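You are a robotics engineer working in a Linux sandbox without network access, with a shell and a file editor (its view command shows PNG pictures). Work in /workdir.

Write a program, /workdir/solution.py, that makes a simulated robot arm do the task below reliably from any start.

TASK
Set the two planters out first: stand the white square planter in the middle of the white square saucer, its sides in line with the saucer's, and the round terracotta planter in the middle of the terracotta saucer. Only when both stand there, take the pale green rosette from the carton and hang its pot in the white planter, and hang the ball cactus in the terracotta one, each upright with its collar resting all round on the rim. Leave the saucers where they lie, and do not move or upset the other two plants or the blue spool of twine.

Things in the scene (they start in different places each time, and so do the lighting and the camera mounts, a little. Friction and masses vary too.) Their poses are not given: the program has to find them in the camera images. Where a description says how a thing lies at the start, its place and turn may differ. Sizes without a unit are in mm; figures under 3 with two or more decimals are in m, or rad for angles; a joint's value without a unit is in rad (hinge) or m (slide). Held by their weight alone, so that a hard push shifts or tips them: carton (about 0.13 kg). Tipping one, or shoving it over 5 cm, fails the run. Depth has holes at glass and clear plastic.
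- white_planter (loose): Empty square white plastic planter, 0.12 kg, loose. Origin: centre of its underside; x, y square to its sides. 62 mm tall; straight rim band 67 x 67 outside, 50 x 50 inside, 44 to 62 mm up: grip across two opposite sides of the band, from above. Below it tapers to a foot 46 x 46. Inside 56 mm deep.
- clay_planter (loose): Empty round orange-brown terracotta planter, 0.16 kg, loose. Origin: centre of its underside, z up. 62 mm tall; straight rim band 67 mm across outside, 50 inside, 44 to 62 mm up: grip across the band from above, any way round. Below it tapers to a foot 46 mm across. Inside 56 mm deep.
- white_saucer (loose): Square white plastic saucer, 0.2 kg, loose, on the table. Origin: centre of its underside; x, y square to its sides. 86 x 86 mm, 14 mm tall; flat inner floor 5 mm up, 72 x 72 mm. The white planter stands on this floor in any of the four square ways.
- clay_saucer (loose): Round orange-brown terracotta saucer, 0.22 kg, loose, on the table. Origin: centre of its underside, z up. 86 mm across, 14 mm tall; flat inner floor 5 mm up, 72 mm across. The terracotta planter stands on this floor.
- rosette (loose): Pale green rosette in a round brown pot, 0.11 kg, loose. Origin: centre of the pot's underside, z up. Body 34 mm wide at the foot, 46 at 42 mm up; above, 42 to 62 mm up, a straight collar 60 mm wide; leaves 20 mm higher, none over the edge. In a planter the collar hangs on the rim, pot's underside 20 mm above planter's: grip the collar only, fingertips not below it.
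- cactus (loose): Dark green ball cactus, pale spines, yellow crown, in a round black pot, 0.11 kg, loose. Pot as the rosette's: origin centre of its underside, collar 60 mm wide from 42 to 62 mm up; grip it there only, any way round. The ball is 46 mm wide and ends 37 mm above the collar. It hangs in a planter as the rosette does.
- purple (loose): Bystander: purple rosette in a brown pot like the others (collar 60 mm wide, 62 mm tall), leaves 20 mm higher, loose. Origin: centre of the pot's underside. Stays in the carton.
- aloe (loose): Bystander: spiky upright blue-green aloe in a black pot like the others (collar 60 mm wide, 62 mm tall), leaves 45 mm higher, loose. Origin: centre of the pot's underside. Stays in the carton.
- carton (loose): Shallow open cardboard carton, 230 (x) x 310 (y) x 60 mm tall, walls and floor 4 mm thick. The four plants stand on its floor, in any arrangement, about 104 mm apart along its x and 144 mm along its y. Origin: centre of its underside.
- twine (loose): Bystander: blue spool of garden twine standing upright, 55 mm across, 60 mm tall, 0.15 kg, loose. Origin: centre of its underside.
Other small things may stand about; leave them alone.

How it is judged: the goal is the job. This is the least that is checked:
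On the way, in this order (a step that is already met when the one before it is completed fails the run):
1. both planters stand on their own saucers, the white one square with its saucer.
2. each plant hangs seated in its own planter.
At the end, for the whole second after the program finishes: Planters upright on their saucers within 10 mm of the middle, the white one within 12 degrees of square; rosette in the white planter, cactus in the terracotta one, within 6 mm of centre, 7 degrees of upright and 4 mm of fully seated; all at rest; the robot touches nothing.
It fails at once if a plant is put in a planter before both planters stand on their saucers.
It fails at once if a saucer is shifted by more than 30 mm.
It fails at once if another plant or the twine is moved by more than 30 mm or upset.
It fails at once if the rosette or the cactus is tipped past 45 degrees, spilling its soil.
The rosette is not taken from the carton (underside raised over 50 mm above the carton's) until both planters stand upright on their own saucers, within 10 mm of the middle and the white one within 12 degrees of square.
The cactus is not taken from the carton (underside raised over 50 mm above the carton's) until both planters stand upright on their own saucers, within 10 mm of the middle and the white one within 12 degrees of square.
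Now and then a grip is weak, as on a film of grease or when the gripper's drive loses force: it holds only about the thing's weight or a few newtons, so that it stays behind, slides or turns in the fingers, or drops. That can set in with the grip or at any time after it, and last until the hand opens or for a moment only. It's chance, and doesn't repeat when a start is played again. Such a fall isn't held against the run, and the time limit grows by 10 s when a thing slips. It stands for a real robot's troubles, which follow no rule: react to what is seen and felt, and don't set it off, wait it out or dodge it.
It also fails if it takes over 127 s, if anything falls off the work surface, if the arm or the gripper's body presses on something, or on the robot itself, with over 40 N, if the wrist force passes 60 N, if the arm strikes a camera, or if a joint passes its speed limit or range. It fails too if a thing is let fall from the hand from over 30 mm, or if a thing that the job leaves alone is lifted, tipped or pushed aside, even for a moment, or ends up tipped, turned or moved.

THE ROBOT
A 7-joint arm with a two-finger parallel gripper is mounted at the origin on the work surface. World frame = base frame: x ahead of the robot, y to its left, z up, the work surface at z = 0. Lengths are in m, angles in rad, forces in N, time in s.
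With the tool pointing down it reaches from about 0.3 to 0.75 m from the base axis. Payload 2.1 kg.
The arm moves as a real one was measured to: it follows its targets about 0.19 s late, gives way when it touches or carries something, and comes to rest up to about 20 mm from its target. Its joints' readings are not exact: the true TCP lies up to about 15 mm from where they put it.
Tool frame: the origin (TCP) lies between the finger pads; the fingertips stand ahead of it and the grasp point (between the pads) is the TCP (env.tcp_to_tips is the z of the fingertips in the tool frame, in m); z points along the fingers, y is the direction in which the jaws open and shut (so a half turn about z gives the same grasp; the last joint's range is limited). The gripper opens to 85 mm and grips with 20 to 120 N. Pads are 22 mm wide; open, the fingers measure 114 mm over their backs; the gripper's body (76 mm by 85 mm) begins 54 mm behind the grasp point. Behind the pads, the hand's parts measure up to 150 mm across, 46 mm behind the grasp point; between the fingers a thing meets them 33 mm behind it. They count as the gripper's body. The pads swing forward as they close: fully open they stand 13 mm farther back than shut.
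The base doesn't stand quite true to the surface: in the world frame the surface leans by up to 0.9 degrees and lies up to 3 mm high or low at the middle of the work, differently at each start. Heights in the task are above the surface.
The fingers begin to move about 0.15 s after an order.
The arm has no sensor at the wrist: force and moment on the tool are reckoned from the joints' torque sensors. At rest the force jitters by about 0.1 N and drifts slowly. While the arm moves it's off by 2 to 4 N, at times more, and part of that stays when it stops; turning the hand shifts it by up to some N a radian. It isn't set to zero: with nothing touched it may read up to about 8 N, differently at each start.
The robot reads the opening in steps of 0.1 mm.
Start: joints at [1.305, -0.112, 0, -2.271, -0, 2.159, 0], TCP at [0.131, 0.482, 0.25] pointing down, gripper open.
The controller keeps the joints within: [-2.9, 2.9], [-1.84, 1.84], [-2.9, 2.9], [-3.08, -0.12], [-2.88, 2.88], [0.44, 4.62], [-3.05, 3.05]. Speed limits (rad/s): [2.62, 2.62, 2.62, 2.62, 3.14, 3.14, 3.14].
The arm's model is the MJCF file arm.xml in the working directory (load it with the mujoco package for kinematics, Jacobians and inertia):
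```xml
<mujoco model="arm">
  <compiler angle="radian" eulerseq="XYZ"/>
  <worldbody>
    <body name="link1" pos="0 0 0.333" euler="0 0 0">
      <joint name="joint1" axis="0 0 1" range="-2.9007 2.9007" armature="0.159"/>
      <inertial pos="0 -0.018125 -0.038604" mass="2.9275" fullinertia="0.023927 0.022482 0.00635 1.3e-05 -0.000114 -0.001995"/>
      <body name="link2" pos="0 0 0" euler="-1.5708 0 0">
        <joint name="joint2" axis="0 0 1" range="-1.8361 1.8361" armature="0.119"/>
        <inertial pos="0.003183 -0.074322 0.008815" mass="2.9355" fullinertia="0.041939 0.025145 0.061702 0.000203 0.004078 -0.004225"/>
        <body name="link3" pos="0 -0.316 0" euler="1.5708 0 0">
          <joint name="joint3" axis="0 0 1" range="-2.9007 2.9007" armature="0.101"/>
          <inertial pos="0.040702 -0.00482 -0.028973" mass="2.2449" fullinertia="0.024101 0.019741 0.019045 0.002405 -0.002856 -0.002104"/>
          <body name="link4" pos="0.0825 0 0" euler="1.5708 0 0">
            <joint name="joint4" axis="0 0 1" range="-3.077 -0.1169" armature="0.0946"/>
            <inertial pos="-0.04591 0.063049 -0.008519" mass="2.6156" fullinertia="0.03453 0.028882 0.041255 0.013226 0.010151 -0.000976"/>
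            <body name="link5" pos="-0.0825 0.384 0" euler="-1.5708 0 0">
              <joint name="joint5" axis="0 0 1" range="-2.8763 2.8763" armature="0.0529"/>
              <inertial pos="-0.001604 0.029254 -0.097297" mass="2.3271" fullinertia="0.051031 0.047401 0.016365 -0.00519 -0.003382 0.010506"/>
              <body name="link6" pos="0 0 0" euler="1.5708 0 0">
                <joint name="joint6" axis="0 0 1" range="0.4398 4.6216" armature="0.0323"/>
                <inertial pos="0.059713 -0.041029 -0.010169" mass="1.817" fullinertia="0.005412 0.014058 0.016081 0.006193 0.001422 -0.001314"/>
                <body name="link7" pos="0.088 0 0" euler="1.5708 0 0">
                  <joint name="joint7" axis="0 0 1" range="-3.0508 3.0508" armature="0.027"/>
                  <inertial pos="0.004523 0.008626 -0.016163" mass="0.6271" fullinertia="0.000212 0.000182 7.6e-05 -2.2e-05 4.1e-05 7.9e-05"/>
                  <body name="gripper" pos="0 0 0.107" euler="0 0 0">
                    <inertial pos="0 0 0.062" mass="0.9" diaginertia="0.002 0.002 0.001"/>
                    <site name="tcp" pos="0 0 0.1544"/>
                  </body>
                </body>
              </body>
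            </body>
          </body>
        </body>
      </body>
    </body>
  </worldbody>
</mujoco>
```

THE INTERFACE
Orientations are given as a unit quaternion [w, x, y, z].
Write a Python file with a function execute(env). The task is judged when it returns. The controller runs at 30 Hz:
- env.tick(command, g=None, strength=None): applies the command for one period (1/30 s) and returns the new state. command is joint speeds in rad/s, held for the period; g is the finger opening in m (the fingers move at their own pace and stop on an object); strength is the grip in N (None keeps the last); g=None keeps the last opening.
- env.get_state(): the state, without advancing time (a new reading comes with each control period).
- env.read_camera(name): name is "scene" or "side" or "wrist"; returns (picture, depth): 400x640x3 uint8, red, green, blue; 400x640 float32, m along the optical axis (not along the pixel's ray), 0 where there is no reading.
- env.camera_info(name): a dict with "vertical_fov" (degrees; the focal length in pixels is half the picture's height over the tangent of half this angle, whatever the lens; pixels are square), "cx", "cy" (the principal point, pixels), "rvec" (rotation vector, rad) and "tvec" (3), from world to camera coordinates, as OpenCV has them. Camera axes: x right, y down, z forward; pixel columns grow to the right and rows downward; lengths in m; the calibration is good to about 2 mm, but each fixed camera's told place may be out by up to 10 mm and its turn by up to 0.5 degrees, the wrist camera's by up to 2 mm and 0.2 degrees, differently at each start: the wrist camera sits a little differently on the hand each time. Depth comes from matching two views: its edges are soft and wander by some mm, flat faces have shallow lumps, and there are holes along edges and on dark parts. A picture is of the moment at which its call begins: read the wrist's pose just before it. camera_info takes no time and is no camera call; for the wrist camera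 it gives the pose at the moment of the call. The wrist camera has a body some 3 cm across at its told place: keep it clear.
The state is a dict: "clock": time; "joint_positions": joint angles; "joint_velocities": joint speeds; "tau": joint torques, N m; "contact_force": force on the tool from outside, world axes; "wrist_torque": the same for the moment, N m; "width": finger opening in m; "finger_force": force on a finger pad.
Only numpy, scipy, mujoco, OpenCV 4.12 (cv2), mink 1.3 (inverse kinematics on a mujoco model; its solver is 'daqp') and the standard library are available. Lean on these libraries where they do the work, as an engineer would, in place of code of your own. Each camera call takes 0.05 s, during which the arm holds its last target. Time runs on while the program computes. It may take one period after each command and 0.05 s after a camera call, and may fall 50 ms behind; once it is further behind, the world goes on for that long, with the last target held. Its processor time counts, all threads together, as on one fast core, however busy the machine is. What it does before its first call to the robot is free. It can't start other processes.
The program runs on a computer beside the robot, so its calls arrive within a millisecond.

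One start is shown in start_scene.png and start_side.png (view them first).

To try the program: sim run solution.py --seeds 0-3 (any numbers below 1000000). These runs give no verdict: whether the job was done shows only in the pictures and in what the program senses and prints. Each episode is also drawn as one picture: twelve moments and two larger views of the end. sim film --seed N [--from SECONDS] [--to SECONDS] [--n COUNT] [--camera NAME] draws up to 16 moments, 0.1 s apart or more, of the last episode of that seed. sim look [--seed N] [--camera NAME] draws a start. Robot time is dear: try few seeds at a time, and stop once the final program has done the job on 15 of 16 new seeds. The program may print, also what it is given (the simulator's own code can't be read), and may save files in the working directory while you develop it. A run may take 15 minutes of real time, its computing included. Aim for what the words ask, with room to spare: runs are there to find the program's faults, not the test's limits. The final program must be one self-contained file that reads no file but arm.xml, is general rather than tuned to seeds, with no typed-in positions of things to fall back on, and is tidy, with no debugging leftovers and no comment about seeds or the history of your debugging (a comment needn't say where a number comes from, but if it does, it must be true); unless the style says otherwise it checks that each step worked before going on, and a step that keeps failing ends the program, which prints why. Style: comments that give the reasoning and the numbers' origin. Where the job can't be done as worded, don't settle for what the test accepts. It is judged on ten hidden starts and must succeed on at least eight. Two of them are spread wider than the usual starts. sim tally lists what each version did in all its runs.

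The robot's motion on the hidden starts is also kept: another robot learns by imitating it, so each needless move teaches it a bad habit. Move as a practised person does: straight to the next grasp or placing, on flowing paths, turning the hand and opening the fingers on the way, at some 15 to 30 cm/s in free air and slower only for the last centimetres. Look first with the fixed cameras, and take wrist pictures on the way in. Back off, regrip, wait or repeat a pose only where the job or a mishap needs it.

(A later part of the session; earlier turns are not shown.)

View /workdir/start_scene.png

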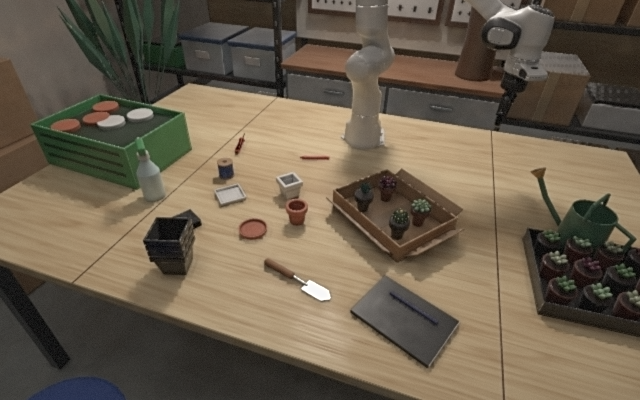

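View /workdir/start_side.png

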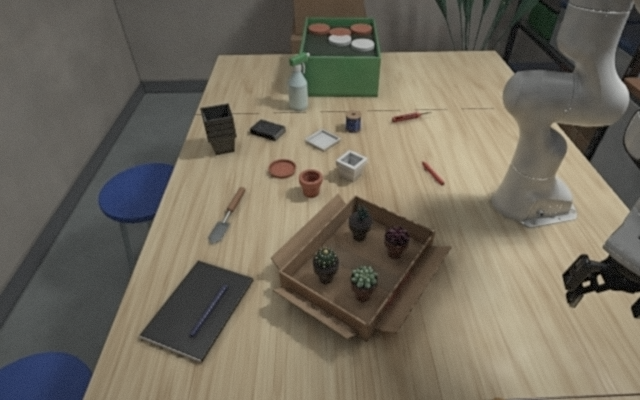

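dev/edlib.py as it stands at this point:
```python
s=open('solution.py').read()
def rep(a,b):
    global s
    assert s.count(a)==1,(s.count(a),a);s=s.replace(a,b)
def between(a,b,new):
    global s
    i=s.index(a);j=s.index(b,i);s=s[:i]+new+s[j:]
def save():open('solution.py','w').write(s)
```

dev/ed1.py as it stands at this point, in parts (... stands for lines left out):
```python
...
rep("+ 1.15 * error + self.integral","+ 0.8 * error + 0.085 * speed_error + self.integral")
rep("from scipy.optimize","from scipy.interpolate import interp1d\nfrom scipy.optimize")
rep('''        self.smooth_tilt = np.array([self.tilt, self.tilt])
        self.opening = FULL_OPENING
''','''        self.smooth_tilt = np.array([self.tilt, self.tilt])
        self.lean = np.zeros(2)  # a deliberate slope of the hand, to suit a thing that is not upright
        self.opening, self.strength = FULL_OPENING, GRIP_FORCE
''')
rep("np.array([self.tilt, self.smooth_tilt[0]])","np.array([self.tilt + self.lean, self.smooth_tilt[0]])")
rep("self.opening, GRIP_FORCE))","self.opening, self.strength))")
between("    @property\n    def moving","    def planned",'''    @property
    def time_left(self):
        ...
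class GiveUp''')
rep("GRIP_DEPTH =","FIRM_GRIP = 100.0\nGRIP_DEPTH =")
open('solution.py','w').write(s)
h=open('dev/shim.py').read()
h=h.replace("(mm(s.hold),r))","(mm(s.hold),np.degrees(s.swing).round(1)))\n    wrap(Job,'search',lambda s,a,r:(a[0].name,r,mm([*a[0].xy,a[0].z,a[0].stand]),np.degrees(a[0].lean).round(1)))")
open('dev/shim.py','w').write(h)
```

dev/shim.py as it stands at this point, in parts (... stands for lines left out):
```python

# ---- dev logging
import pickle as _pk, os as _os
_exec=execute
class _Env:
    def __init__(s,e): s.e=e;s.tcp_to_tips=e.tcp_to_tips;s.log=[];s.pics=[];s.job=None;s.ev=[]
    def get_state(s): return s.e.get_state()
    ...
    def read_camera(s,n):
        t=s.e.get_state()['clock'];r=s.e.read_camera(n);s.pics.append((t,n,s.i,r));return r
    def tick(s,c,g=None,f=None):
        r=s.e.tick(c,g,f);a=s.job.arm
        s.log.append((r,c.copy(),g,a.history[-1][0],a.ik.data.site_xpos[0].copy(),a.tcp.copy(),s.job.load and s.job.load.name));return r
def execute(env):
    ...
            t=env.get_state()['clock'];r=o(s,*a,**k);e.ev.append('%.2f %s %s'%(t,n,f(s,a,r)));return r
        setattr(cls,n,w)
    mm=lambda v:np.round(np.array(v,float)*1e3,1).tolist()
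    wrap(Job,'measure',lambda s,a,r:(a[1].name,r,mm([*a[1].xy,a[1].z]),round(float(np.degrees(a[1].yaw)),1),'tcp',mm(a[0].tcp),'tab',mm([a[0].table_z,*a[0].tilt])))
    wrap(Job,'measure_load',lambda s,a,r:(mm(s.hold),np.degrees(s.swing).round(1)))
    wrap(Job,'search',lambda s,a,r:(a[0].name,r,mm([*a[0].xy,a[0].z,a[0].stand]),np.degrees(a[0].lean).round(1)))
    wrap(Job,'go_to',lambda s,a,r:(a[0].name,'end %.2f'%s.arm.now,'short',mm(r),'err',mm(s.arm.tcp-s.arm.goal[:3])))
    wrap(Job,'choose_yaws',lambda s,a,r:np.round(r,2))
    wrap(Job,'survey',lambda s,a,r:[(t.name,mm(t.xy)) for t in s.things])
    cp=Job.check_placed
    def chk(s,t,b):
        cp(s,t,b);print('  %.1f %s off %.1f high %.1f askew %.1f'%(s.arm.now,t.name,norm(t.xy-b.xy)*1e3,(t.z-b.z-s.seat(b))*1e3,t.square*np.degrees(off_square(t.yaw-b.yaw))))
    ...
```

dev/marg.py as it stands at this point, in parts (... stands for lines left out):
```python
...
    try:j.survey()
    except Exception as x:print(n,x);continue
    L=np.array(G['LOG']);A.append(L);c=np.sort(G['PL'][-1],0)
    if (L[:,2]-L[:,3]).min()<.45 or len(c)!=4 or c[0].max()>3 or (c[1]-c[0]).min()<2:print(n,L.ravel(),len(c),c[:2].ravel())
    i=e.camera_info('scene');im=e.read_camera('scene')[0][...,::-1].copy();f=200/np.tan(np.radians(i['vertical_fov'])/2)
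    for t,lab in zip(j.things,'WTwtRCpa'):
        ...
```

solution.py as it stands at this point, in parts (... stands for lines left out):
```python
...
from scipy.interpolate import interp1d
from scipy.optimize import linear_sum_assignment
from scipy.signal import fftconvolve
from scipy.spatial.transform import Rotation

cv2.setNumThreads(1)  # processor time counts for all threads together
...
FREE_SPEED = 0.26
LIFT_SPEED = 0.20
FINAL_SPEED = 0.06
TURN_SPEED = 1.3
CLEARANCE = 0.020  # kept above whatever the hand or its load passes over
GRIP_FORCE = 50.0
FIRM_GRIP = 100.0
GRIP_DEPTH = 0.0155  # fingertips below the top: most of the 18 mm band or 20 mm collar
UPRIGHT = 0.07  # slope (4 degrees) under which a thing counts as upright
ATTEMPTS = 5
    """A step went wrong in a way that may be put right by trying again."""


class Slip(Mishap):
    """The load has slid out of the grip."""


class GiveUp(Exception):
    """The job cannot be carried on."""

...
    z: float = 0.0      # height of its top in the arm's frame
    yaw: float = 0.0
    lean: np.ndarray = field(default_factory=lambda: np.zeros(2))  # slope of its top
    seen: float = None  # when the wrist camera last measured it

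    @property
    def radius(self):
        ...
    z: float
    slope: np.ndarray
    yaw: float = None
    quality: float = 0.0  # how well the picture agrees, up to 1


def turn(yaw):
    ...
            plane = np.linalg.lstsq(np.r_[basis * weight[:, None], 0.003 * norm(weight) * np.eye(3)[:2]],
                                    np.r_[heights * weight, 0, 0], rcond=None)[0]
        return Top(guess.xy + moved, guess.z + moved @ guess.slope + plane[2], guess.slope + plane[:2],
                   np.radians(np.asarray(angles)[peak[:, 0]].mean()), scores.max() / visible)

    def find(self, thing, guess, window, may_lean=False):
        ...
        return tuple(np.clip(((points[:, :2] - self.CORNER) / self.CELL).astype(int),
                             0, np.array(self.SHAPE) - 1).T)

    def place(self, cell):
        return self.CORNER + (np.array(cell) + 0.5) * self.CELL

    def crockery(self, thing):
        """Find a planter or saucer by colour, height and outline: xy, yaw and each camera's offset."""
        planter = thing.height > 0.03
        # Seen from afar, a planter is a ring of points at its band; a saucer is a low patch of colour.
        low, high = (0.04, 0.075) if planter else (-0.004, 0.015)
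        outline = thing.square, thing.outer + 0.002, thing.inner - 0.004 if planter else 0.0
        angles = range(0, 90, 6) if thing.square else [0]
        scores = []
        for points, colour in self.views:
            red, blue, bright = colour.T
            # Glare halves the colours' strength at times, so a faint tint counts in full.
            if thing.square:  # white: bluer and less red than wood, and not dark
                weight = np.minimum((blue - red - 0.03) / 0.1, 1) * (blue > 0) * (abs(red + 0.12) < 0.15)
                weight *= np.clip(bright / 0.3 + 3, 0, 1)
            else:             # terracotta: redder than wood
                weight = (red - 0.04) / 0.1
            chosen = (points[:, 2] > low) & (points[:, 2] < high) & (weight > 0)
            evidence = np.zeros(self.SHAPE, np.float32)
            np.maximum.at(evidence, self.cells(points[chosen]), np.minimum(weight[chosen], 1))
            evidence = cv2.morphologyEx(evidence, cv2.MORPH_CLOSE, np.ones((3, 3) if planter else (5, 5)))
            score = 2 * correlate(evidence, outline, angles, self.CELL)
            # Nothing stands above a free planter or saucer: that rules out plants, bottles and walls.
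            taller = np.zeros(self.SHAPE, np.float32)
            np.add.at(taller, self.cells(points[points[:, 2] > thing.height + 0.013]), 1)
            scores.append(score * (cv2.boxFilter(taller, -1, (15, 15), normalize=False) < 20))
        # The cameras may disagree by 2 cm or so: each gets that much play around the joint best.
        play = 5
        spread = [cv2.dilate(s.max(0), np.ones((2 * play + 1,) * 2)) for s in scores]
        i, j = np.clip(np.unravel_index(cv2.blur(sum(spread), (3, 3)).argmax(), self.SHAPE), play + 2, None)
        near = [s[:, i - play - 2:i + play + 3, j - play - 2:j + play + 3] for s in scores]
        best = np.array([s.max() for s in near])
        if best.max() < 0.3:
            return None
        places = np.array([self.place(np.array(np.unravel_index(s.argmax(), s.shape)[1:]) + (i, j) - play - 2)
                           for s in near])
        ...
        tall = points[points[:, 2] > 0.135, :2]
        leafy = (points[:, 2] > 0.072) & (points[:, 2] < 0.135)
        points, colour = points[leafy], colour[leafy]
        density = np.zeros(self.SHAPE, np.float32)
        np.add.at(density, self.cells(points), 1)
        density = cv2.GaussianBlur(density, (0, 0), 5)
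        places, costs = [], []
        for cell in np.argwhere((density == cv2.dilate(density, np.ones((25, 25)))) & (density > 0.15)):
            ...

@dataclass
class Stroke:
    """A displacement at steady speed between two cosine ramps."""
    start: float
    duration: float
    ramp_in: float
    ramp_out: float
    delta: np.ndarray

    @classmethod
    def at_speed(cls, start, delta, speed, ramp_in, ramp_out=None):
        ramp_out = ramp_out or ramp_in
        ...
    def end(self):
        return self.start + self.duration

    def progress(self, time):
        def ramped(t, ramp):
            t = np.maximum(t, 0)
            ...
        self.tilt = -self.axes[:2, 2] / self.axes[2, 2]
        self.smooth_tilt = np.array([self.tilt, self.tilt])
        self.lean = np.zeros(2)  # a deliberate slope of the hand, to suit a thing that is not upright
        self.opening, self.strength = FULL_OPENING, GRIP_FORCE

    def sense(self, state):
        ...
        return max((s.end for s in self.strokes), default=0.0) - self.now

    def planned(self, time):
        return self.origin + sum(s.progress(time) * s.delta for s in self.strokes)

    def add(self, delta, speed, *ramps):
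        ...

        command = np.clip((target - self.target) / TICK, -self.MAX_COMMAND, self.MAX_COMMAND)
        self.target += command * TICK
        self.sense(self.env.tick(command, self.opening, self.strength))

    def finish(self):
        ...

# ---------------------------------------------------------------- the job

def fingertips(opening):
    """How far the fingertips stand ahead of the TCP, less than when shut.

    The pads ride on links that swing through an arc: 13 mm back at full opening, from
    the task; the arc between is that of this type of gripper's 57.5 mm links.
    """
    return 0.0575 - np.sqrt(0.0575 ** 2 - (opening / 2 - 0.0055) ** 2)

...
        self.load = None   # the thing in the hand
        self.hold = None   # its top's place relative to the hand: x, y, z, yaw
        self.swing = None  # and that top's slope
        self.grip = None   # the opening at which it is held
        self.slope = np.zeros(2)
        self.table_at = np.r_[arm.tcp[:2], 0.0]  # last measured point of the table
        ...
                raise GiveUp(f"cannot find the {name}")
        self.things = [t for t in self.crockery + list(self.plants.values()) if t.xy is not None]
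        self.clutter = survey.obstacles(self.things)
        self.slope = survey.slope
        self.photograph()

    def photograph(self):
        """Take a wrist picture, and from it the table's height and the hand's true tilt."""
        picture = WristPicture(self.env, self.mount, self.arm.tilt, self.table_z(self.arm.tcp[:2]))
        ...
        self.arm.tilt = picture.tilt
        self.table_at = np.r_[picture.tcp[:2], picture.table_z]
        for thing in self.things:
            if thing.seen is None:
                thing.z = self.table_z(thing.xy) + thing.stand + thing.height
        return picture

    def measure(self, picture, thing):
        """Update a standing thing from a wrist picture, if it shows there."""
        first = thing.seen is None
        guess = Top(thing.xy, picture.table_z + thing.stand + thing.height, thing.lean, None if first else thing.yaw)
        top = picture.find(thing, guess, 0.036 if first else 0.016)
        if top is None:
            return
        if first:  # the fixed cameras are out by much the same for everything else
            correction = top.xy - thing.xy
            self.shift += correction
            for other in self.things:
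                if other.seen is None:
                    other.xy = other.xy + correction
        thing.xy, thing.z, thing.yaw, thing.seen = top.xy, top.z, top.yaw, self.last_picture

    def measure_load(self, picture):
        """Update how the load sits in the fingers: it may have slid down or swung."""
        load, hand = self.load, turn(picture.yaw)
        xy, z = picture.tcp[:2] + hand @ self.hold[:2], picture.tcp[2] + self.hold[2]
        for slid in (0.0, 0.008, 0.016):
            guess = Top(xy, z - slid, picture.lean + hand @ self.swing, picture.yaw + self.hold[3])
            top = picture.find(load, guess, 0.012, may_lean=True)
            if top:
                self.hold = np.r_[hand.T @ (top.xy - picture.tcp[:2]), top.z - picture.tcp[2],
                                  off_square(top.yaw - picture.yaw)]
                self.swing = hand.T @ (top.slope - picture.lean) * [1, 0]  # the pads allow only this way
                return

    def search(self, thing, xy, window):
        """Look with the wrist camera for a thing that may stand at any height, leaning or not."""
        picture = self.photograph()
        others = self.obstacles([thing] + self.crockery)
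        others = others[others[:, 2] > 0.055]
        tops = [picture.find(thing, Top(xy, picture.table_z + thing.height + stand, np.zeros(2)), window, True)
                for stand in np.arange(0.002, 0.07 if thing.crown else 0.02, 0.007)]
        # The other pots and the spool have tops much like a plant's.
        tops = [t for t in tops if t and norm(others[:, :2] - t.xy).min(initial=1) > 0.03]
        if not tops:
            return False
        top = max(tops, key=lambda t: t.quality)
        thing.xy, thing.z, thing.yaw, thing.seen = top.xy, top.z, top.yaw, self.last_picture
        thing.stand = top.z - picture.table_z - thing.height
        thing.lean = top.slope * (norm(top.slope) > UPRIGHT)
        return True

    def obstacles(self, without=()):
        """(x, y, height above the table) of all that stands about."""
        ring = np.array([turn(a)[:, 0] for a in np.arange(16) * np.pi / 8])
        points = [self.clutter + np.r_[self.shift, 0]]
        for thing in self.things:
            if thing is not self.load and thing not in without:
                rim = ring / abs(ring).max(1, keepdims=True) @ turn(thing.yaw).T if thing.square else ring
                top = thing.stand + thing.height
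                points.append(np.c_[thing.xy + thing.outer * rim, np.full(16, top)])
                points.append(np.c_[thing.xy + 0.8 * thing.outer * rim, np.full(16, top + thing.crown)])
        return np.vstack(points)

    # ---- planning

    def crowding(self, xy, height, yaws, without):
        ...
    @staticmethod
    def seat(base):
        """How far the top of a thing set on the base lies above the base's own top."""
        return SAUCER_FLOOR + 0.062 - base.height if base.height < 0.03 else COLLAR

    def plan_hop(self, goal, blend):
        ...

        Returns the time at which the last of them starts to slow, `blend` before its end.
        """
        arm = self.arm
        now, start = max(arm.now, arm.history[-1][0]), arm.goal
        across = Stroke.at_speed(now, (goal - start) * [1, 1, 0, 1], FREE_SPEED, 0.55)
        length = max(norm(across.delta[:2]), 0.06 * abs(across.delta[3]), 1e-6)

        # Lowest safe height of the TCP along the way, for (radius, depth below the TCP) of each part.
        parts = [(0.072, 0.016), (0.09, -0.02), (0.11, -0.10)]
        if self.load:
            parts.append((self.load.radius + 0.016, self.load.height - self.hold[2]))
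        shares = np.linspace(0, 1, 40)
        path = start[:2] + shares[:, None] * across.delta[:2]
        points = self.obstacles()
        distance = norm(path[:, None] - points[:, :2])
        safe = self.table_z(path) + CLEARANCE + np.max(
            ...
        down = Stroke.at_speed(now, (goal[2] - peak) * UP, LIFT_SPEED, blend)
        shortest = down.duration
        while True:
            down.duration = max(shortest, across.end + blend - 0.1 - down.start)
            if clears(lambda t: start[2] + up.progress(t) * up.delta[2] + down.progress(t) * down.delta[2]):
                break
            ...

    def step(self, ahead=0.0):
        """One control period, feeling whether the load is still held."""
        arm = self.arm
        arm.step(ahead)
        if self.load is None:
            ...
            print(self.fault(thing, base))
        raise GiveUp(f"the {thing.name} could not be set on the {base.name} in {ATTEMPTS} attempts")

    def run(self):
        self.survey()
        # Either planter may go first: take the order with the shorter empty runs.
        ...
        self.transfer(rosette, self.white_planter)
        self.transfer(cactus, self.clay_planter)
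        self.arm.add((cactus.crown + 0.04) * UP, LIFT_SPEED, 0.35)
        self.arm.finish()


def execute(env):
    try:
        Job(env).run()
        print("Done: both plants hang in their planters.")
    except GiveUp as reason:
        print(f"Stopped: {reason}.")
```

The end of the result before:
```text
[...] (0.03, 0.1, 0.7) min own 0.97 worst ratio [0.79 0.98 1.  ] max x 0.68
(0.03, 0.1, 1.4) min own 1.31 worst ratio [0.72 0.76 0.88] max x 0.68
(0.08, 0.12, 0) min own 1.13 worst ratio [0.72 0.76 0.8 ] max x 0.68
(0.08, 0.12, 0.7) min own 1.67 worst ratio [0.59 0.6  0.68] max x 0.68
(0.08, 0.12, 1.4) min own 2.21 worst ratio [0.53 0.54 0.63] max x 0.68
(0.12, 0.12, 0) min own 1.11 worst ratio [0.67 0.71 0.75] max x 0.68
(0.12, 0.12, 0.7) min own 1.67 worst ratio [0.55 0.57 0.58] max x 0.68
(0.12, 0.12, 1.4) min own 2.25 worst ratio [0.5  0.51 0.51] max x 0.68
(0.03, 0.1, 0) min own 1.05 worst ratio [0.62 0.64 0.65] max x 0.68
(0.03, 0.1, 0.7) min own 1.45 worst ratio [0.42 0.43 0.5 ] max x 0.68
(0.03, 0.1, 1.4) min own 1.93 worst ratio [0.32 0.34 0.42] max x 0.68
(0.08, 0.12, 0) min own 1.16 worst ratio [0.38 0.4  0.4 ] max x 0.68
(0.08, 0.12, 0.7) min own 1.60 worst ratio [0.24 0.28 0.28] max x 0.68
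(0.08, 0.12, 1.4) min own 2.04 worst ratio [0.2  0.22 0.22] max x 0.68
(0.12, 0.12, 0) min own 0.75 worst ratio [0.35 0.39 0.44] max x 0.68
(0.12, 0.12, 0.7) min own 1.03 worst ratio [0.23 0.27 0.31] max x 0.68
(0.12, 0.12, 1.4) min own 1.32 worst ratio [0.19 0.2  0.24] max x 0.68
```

```bash
cd /workdir; cat > dev/ed3.py <<'E'
from edlib import *
between("        planter = thing.height > 0.03","        # The cameras may disagree",'''        angles = range(0, 90, 6) if thing.square else [0]
        outer = thing.outer + 0.002  # depth edges are soft from this far
        scores = []
        for points, colour in self.views:
            height, (red, blue, bright) = points[:, 2], colour.T
            if thing.square:  # white: bluer and less red than wood, and not dark
                tint = (blue - red) * (blue > 0) * (abs(red + 0.12) < 0.15) * (bright > -0.8)
            else:             # terracotta: redder than wood
                tint = red

            def fit(weight, gap, inner):
                chosen = weight > 0
                evidence = np.zeros(self.SHAPE, np.float32)
                np.maximum.at(evidence, self.cells(points[chosen]), np.minimum(weight[chosen], 1))
                evidence = cv2.morphologyEx(evidence, cv2.MORPH_CLOSE, np.ones((gap, gap)))
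                return 2 * correlate(evidence, (thing.square, outer, inner), angles, self.CELL)

            if thing.is_saucer:  # a low patch of colour; its raised rim tells it from flat shiny things
                low = (height > -0.004) & (height < thing.height + 0.003)
                rim = fit(low * (height - SAUCER_FLOOR) / 0.005, 3, thing.inner - 0.004)
                score = fit(low * (tint - 0.09) / 0.12, 5, 0.0) * (0.5 + 1.4 * np.maximum(rim, 0))
            else:                # the ring of its band is plain enough that a tint faded by glare will do
                score = fit(((height > 0.04) & (height < 0.075)) * (tint - 0.04) / 0.1, 3, thing.inner - 0.004)
            # Nothing stands above a free planter or saucer: that rules out plants, bottles and walls.
            taller = self.count(points[height > thing.height + 0.013])
            scores.append(score * (cv2.boxFilter(taller, -1, (15, 15), normalize=False) < 20))
''')
rep('''    def place(self, cell):''','''    def count(self, points):
        counts = np.zeros(self.SHAPE, np.float32)
        np.add.at(counts, self.cells(points), 1)
        return counts

    def place(self, cell):''')
rep('''        density = np.zeros(self.SHAPE, np.float32)
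        np.add.at(density, self.cells(points), 1)
        density = cv2.GaussianBlur(density, (0, 0), 5)''','''        density = cv2.GaussianBlur(self.count(points), (0, 0), 5)''')
rep("    seen: float = None  # when the wrist camera last measured it\n",'''    surveyed: np.ndarray = None  # where the fixed cameras put it, as long as it has not been moved
    glimpse: np.ndarray = None   # where the wrist camera last seemed to show it
    seen: bool = False           # whether the wrist camera has ever measured it
    sure: bool = False           # whether the latest picture bore out the estimate before it

    @property
    def is_saucer(self):
        return self.height < 0.03
''')
rep("if base.height < 0.03 else","if base.is_saucer else")
rep("    quality: float = 0.0  # how well the picture agrees, up to 1\n","    visible: float = 0.0  # the share of its outline that is in view\n    quality: float = 0.0  # how well that share agrees, up to 1\n")
rep(".mean()), scores.max() / visible)",".mean()), visible, scores.max() / visible)")
rep("FIRM_GRIP = 100.0\n","")
rep("self.opening, self.strength = FULL_OPENING, GRIP_FORCE","self.opening = FULL_OPENING")
rep("self.opening, self.strength))","self.opening, GRIP_FORCE))")
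between("class Slip(","class GiveUp","")
rep("TURN_SPEED = 1.3","TURN_SPEED = 1.1")
rep("GRIP_FORCE = 50.0","NEAREST = 0.34     # closer to the base than this the elbow is almost folded shut\nGRIP_FORCE = 50.0")
# bowed strokes
rep('''    """A displacement at steady speed between two cosine ramps."""''','''    """A displacement at steady speed between two cosine ramps, bowed sideways if need be."""''')
rep("    delta: np.ndarray\n","    delta: np.ndarray\n    bow: np.ndarray = field(default_factory=lambda: np.zeros(4))\n")
rep('''    def progress(self, time):''','''    def offset(self, share):
        return np.multiply.outer(share, self.delta) + np.multiply.outer(4 * share * (1 - share), self.bow)

    def progress(self, time):''')
rep("sum(s.progress(time) * s.delta for s in self.strokes)","sum(s.offset(s.progress(time)) for s in self.strokes)")
rep('''        shares = np.linspace(0, 1, 40)
        path = start[:2] + shares[:, None] * across.delta[:2]
''','')
rep('''        # Lowest safe height''','''        # A straight line that would cut close by the base is bowed outward.
        shares = np.linspace(0, 1, 40)
        while True:
            path = (start + across.offset(shares))[:, :2]
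            reach = norm(path)
            if reach.min() > min(NEAREST, reach[0], reach[-1]) - 0.01:
                break
            across.bow[:2] += 0.005 * path[reach.argmin()] / reach.min()
        across.duration += (norm(np.diff(path, axis=0)).sum() - norm(across.delta[:2])) / FREE_SPEED

        # Lowest safe height''')
rep("across.end + blend - 0.1 - down.start","across.end + blend - 0.25 - down.start")
rep('''        self.slope = survey.slope
''','''        self.slope = survey.slope
        for thing in self.things:
            thing.surveyed = thing.xy
''')
rep("            if thing.seen is None:\n                thing.z","            if not thing.seen:\n                thing.xy = thing.surveyed + self.shift\n                thing.z")
between("    def measure(self","    def obstacles(self, without",'''    def measure(self, picture, thing):
        """Update a standing thing from a wrist picture, if it shows there."""
        guess = Top(thing.xy, picture.table_z + thing.stand + thing.height, thing.lean,
                    thing.yaw if thing.sure else None)
        top = picture.find(thing, guess, 0.036)
        thing.sure = False
        if top is None:
            return
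        # A corner seen at the picture's edge can match the wrong way: a partial view
        # is believed only if it bears out the estimate or the glimpse before it.
        surprise = min(norm(top.xy - xy) for xy in (thing.xy, thing.glimpse) if xy is not None)
        thing.glimpse, thing.sure = top.xy, surprise < 0.006
        if surprise < 0.01 or top.visible > 0.6:
            thing.xy, thing.z, thing.yaw, thing.seen = top.xy, top.z, top.yaw, True
            if thing.surveyed is not None:  # the fixed cameras are out by much the same for everything
                self.shift = thing.xy - thing.surveyed

    def measure_load(self, picture):
        """Update how the load sits in the fingers: it may have slid down or swung."""
        hand = turn(picture.yaw)
        xy, z = picture.tcp[:2] + hand @ self.hold[:2], picture.tcp[2] + self.hold[2]
        for slid in np.arange(0, GRIP_DEPTH + self.load.crown + 0.004, 0.008):
            guess = Top(xy, z - slid, picture.lean + hand @ self.swing, picture.yaw + self.hold[3])
            top = picture.find(self.load, guess, 0.02, may_lean=True)
            self.hold_known = top is not None
            if top:
                self.hold = np.r_[hand.T @ (top.xy - picture.tcp[:2]), top.z - picture.tcp[2],
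                                  off_square(top.yaw - picture.yaw)]
                self.swing = hand.T @ (top.slope - picture.lean) * [1, 0]  # the pads allow only this way
                return

    def search(self, thing, xy, window):
        """Look near xy for a thing that may stand on something, leaning or not; says if it was found."""
        picture = self.photograph()
        lookalikes = self.obstacles([thing] + self.crockery)  # the other pots and the spool
        lookalikes = lookalikes[lookalikes[:, 2] > 0.055, :2]
        stands = np.arange(0.002, 0.07 if thing.crown else 0.02, 0.007)
        for stand in sorted(stands, key=lambda s: abs(s - thing.stand)):
            guess = Top(xy, picture.table_z + stand + thing.height, np.zeros(2))
            top = picture.find(thing, guess, window, may_lean=True)
            if top and top.visible > 0.3 and norm(lookalikes - top.xy).min(initial=1) > 0.02:
                thing.xy, thing.z, thing.yaw, thing.seen, thing.surveyed = top.xy, top.z, top.yaw, True, None
                thing.stand = top.z - picture.table_z - thing.height
                thing.lean = top.slope * (norm(top.slope) > UPRIGHT)
                return True
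        return False

    def locate(self, thing, xy):
        """Find a thing that should be about at xy, rising for a wider view only if that is needed."""
        arm = self.arm
        if self.search(thing, xy, 0.04):
            return
        arm.add(max(self.table_z(xy) + 0.22 - arm.goal[2], 0) * UP, LIFT_SPEED, 0.4)
        arm.finish()
        if not self.search(thing, xy, 0.1):
            raise GiveUp(f"the {thing.name} is not to be seen standing; it may have fallen over")

''')
rep("        self.grip = None ","        self.hold_known = False  # whether the latest picture showed those two\n        self.grip = None ")
between("        arm = self.arm\n        arm.step(ahead)","    def run(self)",'''        self.arm.step(ahead)
        if self.load and self.slipped():
            raise Mishap(f"the {self.load.name} slipped from the fingers")

    def slipped(self):
        return self.arm.state["width"] < self.grip - 0.004

    def go_to(self, target, aim, final_drop, stop_force):
        """Hop over to the pose aim(), keeping the target in sight, and take the last of the way slowly.

        Returns how far short of that pose a contact stopped the hand.
        """
        arm, blend = self.arm, 0.35
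        arrival = self.plan_hop(aim() + final_drop * UP, blend)
        if target:
            target.sure, target.glimpse = False, None

        def advance(remaining_drop, look=True):
            near = target and norm(arm.tcp[:2] - target.xy) < 0.15
            if not look or arm.now - self.last_picture < (0.2 if near else 0.6):
                return self.step()
            self.step(SHUTTER / 2)  # the arm's target stands still during a picture, so lead it a little
            picture = self.photograph()
            if near:
                self.measure(picture, target)
            if self.load:
                self.measure_load(picture)
                if norm(self.swing) > UPRIGHT or arm.lean.any():  # lean the hand so that the load hangs true
                    arm.lean = -turn(arm.goal[3]) @ self.swing
            correction = aim() + remaining_drop * UP - arm.goal
            if norm(correction * [1, 1, 1, 0.05]) > 0.0008:  # more than the measurement's jitter
                arm.add(correction, 0.08, 0.25)

        def lined_up():
            return (not target or target.sure) and norm((arm.planned(arm.now + 0.3) - arm.goal)[:2]) < 0.003

        while arm.now < arrival or not lined_up():
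            if target and arm.now > arrival + 2.0:
                raise Mishap(f"the {target.name} is not where it was expected")
            advance(final_drop)

        # The force reading wanders by some N, so only a rise over the recent readings counts.
        descent = arm.add(-final_drop * UP, FINAL_SPEED, blend, 0.6)
        recent = deque([arm.state["contact_force"][2]], maxlen=20)
        while arm.time_left > 0.1:  # the fingers take longer than that to answer their order
            advance(0.0, look=arm.now < descent.end - 0.65)
            recent.append(arm.state["contact_force"][2])
            short = arm.tcp[2] - arm.goal[2]
            if recent[-1] - min(recent) > stop_force and short > 0.003:
                arm.brake(0.1)
                arm.add((arm.tcp[2] - arm.goal[2]) * UP, FINAL_SPEED, 0.1)
                return short
        return 0.0

    def shut_fingers(self):
        """Shut the fingers until they stop on something, which gives True, or are nearly closed."""
        arm = self.arm
        arm.opening = 0.0
        deadline, before = arm.now + 1.0, np.inf
        while arm.now < deadline and arm.state["width"] > 0.015:
            if arm.state["finger_force"] > 1 and before - arm.state["width"] < 0.001:
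                return True
            before = arm.state["width"]
            arm.step()
        return False

    def release(self, thing):
        """Open the fingers to 1 cm on either side of the thing, and wait until they are well clear."""
        arm = self.arm
        arm.opening, self.load = min(2 * thing.outer + 0.02, FULL_OPENING), None
        deadline = arm.now + 1.0
        while arm.state["width"] < arm.opening - 0.008 and arm.now < deadline:
            arm.step()

    def pick(self, thing, yaw):
        arm, width = self.arm, 2 * thing.outer
        above_top = self.env.tcp_to_tips - tips_drawn_back(width) - GRIP_DEPTH

        def aim():
            return np.r_[thing.xy, thing.z + above_top, yaw + thing.square * off_square(thing.yaw - yaw)]

        arm.opening, arm.lean = min(width + 0.02, FULL_OPENING), thing.lean
        # The slow part starts with the fingertips above the leaves, and at least 25 mm above the top.
        if self.go_to(thing, aim, 0.024 + max(thing.crown, 0.016), 10.0) > 0.006:
            raise Mishap(f"the hand met something on its way down to the {thing.name}")
        thing.surveyed = None
        # A good grip reads up to 3 mm under the thing's width, as the pads give.
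        if not self.shut_fingers() or abs(arm.state["width"] - (width - 0.0015)) > 0.0045:
            raise Mishap(f"the fingers did not close on the {thing.name}")
        self.load, self.grip, self.swing = thing, arm.state["width"], np.zeros(2)
        self.hold = np.r_[turn(-arm.goal[3]) @ (thing.xy - arm.tcp[:2]) * [1, 0], thing.z - arm.tcp[2], 0]
        arm.lean = thing.lean = np.zeros(2)

    def place(self, base, yaw):
        thing = self.load
        press = 0.001  # aim a little low, so that the thing is standing when it is let go

        def aim():
            final = yaw + thing.square * off_square(base.yaw - self.hold[3] - yaw)
            return np.r_[base.xy - turn(final) @ self.hold[:2],
                         base.z + self.seat(base) - self.hold[2] - press, final]

        # The slow part starts with the underside 15 mm above the base's rim.
        if self.go_to(base, aim, thing.height - self.seat(base) + 0.015, 7.0) > 0.007:
            raise Mishap(f"the {thing.name} caught on the {base.name}")
        self.release(thing)
        thing.stand = base.stand + base.height + self.seat(base) - thing.height

    def put_down(self):
        """Stand a badly held load on the nearest free spot, so that it can be gripped afresh."""
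        arm, thing = self.arm, self.load
        self.grip = arm.state["width"]
        self.measure_load(self.photograph())
        spots = arm.tcp[:2] + np.mgrid[-15:16, -15:16].reshape(2, -1).T * 0.01
        room = KDTree(self.obstacles()[:, :2]).query(spots)[0] - thing.radius
        cost = norm(spots - arm.tcp[:2]) + 10 * np.maximum(0.02 - room, 0)
        spot = spots[np.argmin(cost + (norm(spots) < 0.3) + (norm(spots) > 0.72))]
        # If the picture did not show how low it hangs, feel for the ground over a longer way.
        pose = np.r_[spot, self.table_z(spot) + thing.height - self.hold[2], arm.goal[3]]
        self.go_to(None, lambda: pose, 0.02 if self.hold_known else 0.06, 5.0)
        thing.stand = 0.0

    def recover(self, thing, base):
        """After a mishap, come to rest and learn how things now stand."""
        arm = self.arm
        landing = arm.planned(arm.now + 0.05)[:2]  # a dropped thing flies on a little
        arm.brake(0.25)
        arm.finish()
        if self.load and not self.slipped() and self.hold_known:
            if not base.sure:
                self.locate(base, base.xy)
            return
        if self.load and self.shut_fingers():  # caught again lower down, or hanging awry
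            self.put_down()
            landing = arm.tcp[:2]
        self.release(thing)
        self.locate(thing, landing)

    def fault(self, thing, base):
        """What is wrong with how the thing sits, judged more strictly than the task does; None if nothing."""
        off, high = norm(thing.xy - base.xy), thing.z - base.z - self.seat(base)
        askew = thing.square * abs(off_square(thing.yaw - base.yaw))
        if (base.seen and off < (0.007 if base.is_saucer else 0.005) and abs(high) < 0.003
                and askew < np.radians(8) and not thing.lean.any()):
            return None
        return (f"the {thing.name} is {off * 1e3:.0f} mm off centre and {high * 1e3:.0f} mm too high, is turned "
                f"by {np.degrees(askew):.0f} degrees and leans by {np.degrees(norm(thing.lean)):.0f}")

    def transfer(self, thing, base):
        """Set the thing on its base and see that it sits right, trying again after a mishap."""
        for attempt in range(ATTEMPTS):
            try:
                if attempt:
                    self.recover(thing, base)
                    if self.load is None and self.fault(thing, base) is None:  # it slid into place
                        return
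                if self.load is None:
                    pick_yaw, place_yaw = self.choose_yaws(thing, base)
                    self.pick(thing, pick_yaw)
                self.place(base, place_yaw)
                self.locate(thing, base.xy)
                if fault := self.fault(thing, base):
                    raise Mishap(fault)
                return
            except Mishap as mishap:
                print(f"At {self.arm.now:.1f} s {mishap}.")
        raise GiveUp(f"the {thing.name} could not be set on the {base.name} in {ATTEMPTS} attempts")

''')
rep('''def fingertips(opening):
    """How far the fingertips stand ahead of the TCP, less than when shut.

    The pads ride on links that swing through an arc: 13 mm back at full opening, from
    the task; the arc between is that of this type of gripper's 57.5 mm links.
    """''','''def tips_drawn_back(opening):
    """How much farther back the fingertips stand than when shut.

    The pads swing on links, taken as 57.5 mm long; that arc gives the task's 13 mm when fully open.
    """''')
rep("from scipy.spatial.transform","from scipy.spatial import KDTree\nfrom scipy.spatial.transform")
rep('''        self.arm.finish()


def execute''','''        self.arm.finish()
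        for planter, saucer in planters:  # each was measured again as its plant came down
            if norm(planter.xy - saucer.xy) > 0.01:
                raise GiveUp(f"the {planter.name} has been knocked off the middle of its saucer")


def execute''')
save()
h=open('dev/shim.py').read()
i=h.index("    cp=Job.check_placed");j=h.index("    try:_exec")
h=h[:i]+'''    cp=Job.transfer
    def chk(s,t,b):
        cp(s,t,b);print('  %.1f %s off %.1f high %.1f askew %.1f'%(s.arm.now,t.name,norm(t.xy-b.xy)*1e3,(t.z-b.z-s.seat(b))*1e3,t.square*np.degrees(off_square(t.yaw-b.yaw))))
    Job.transfer=chk
'''+h[j:]
h=h.replace("(a[1].name,r,","(a[1].name,bool(a[1].sure),").replace("(a[0].name,'end","(a[0] and a[0].name,'end").replace("(mm(s.hold),np.deg","(mm(s.hold),s.hold_known,np.deg")
h=h.replace("r=s.e.tick(c,g,f);","g=_inject(s,g);r=s.e.tick(c,g,f);").replace("_exec=execute","_exec=execute\n_inject=lambda s,g:g")
open('dev/shim.py','w').write(h)
E
PYTHONPATH=dev python dev/ed3.py; sed -i 's/<.45 or len(c)!=4 or c\[0\].max()>3 or (c\[1\]-c\[0\]).min()<2/<.4 or c[0].max()>3.5/' dev/marg.py; OMP_NUM_THREADS=1 python dev/marg.py
```

View /workdir/dev/d.png

```text
806764 [0.59 0.57 1.16 0.32 0.41 0.4  0.8  0.23 0.78 0.7  1.49 0.59 0.85 0.42 1.26 0.27] 5 [0.84 1.23 3.61 2.46 5.   2.98 8.84 4.55]
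156791 [0.5  0.61 1.11 0.32 0.44 0.51 0.96 0.32 0.63 0.71 1.34 0.69 0.37 0.56 0.93 0.13] 4 [0.74 1.23 3.78 2.87 5.15 2.57 8.74 4.78]
108: [0.53 0.56 1.09 0.25 0.59 0.66 1.25 0.25 0.6  0.57 1.17 0.8  0.92 0.89 1.81 0.21] 5 [0.59 0.74 1.6  0.82 4.57 4.39 9.62 4.24]
min own [0.95 0.8  1.17 0.93] max rival [0.37 0.4  0.9  0.32] min margin [0.66 0.58 0.37 0.8 ]
```

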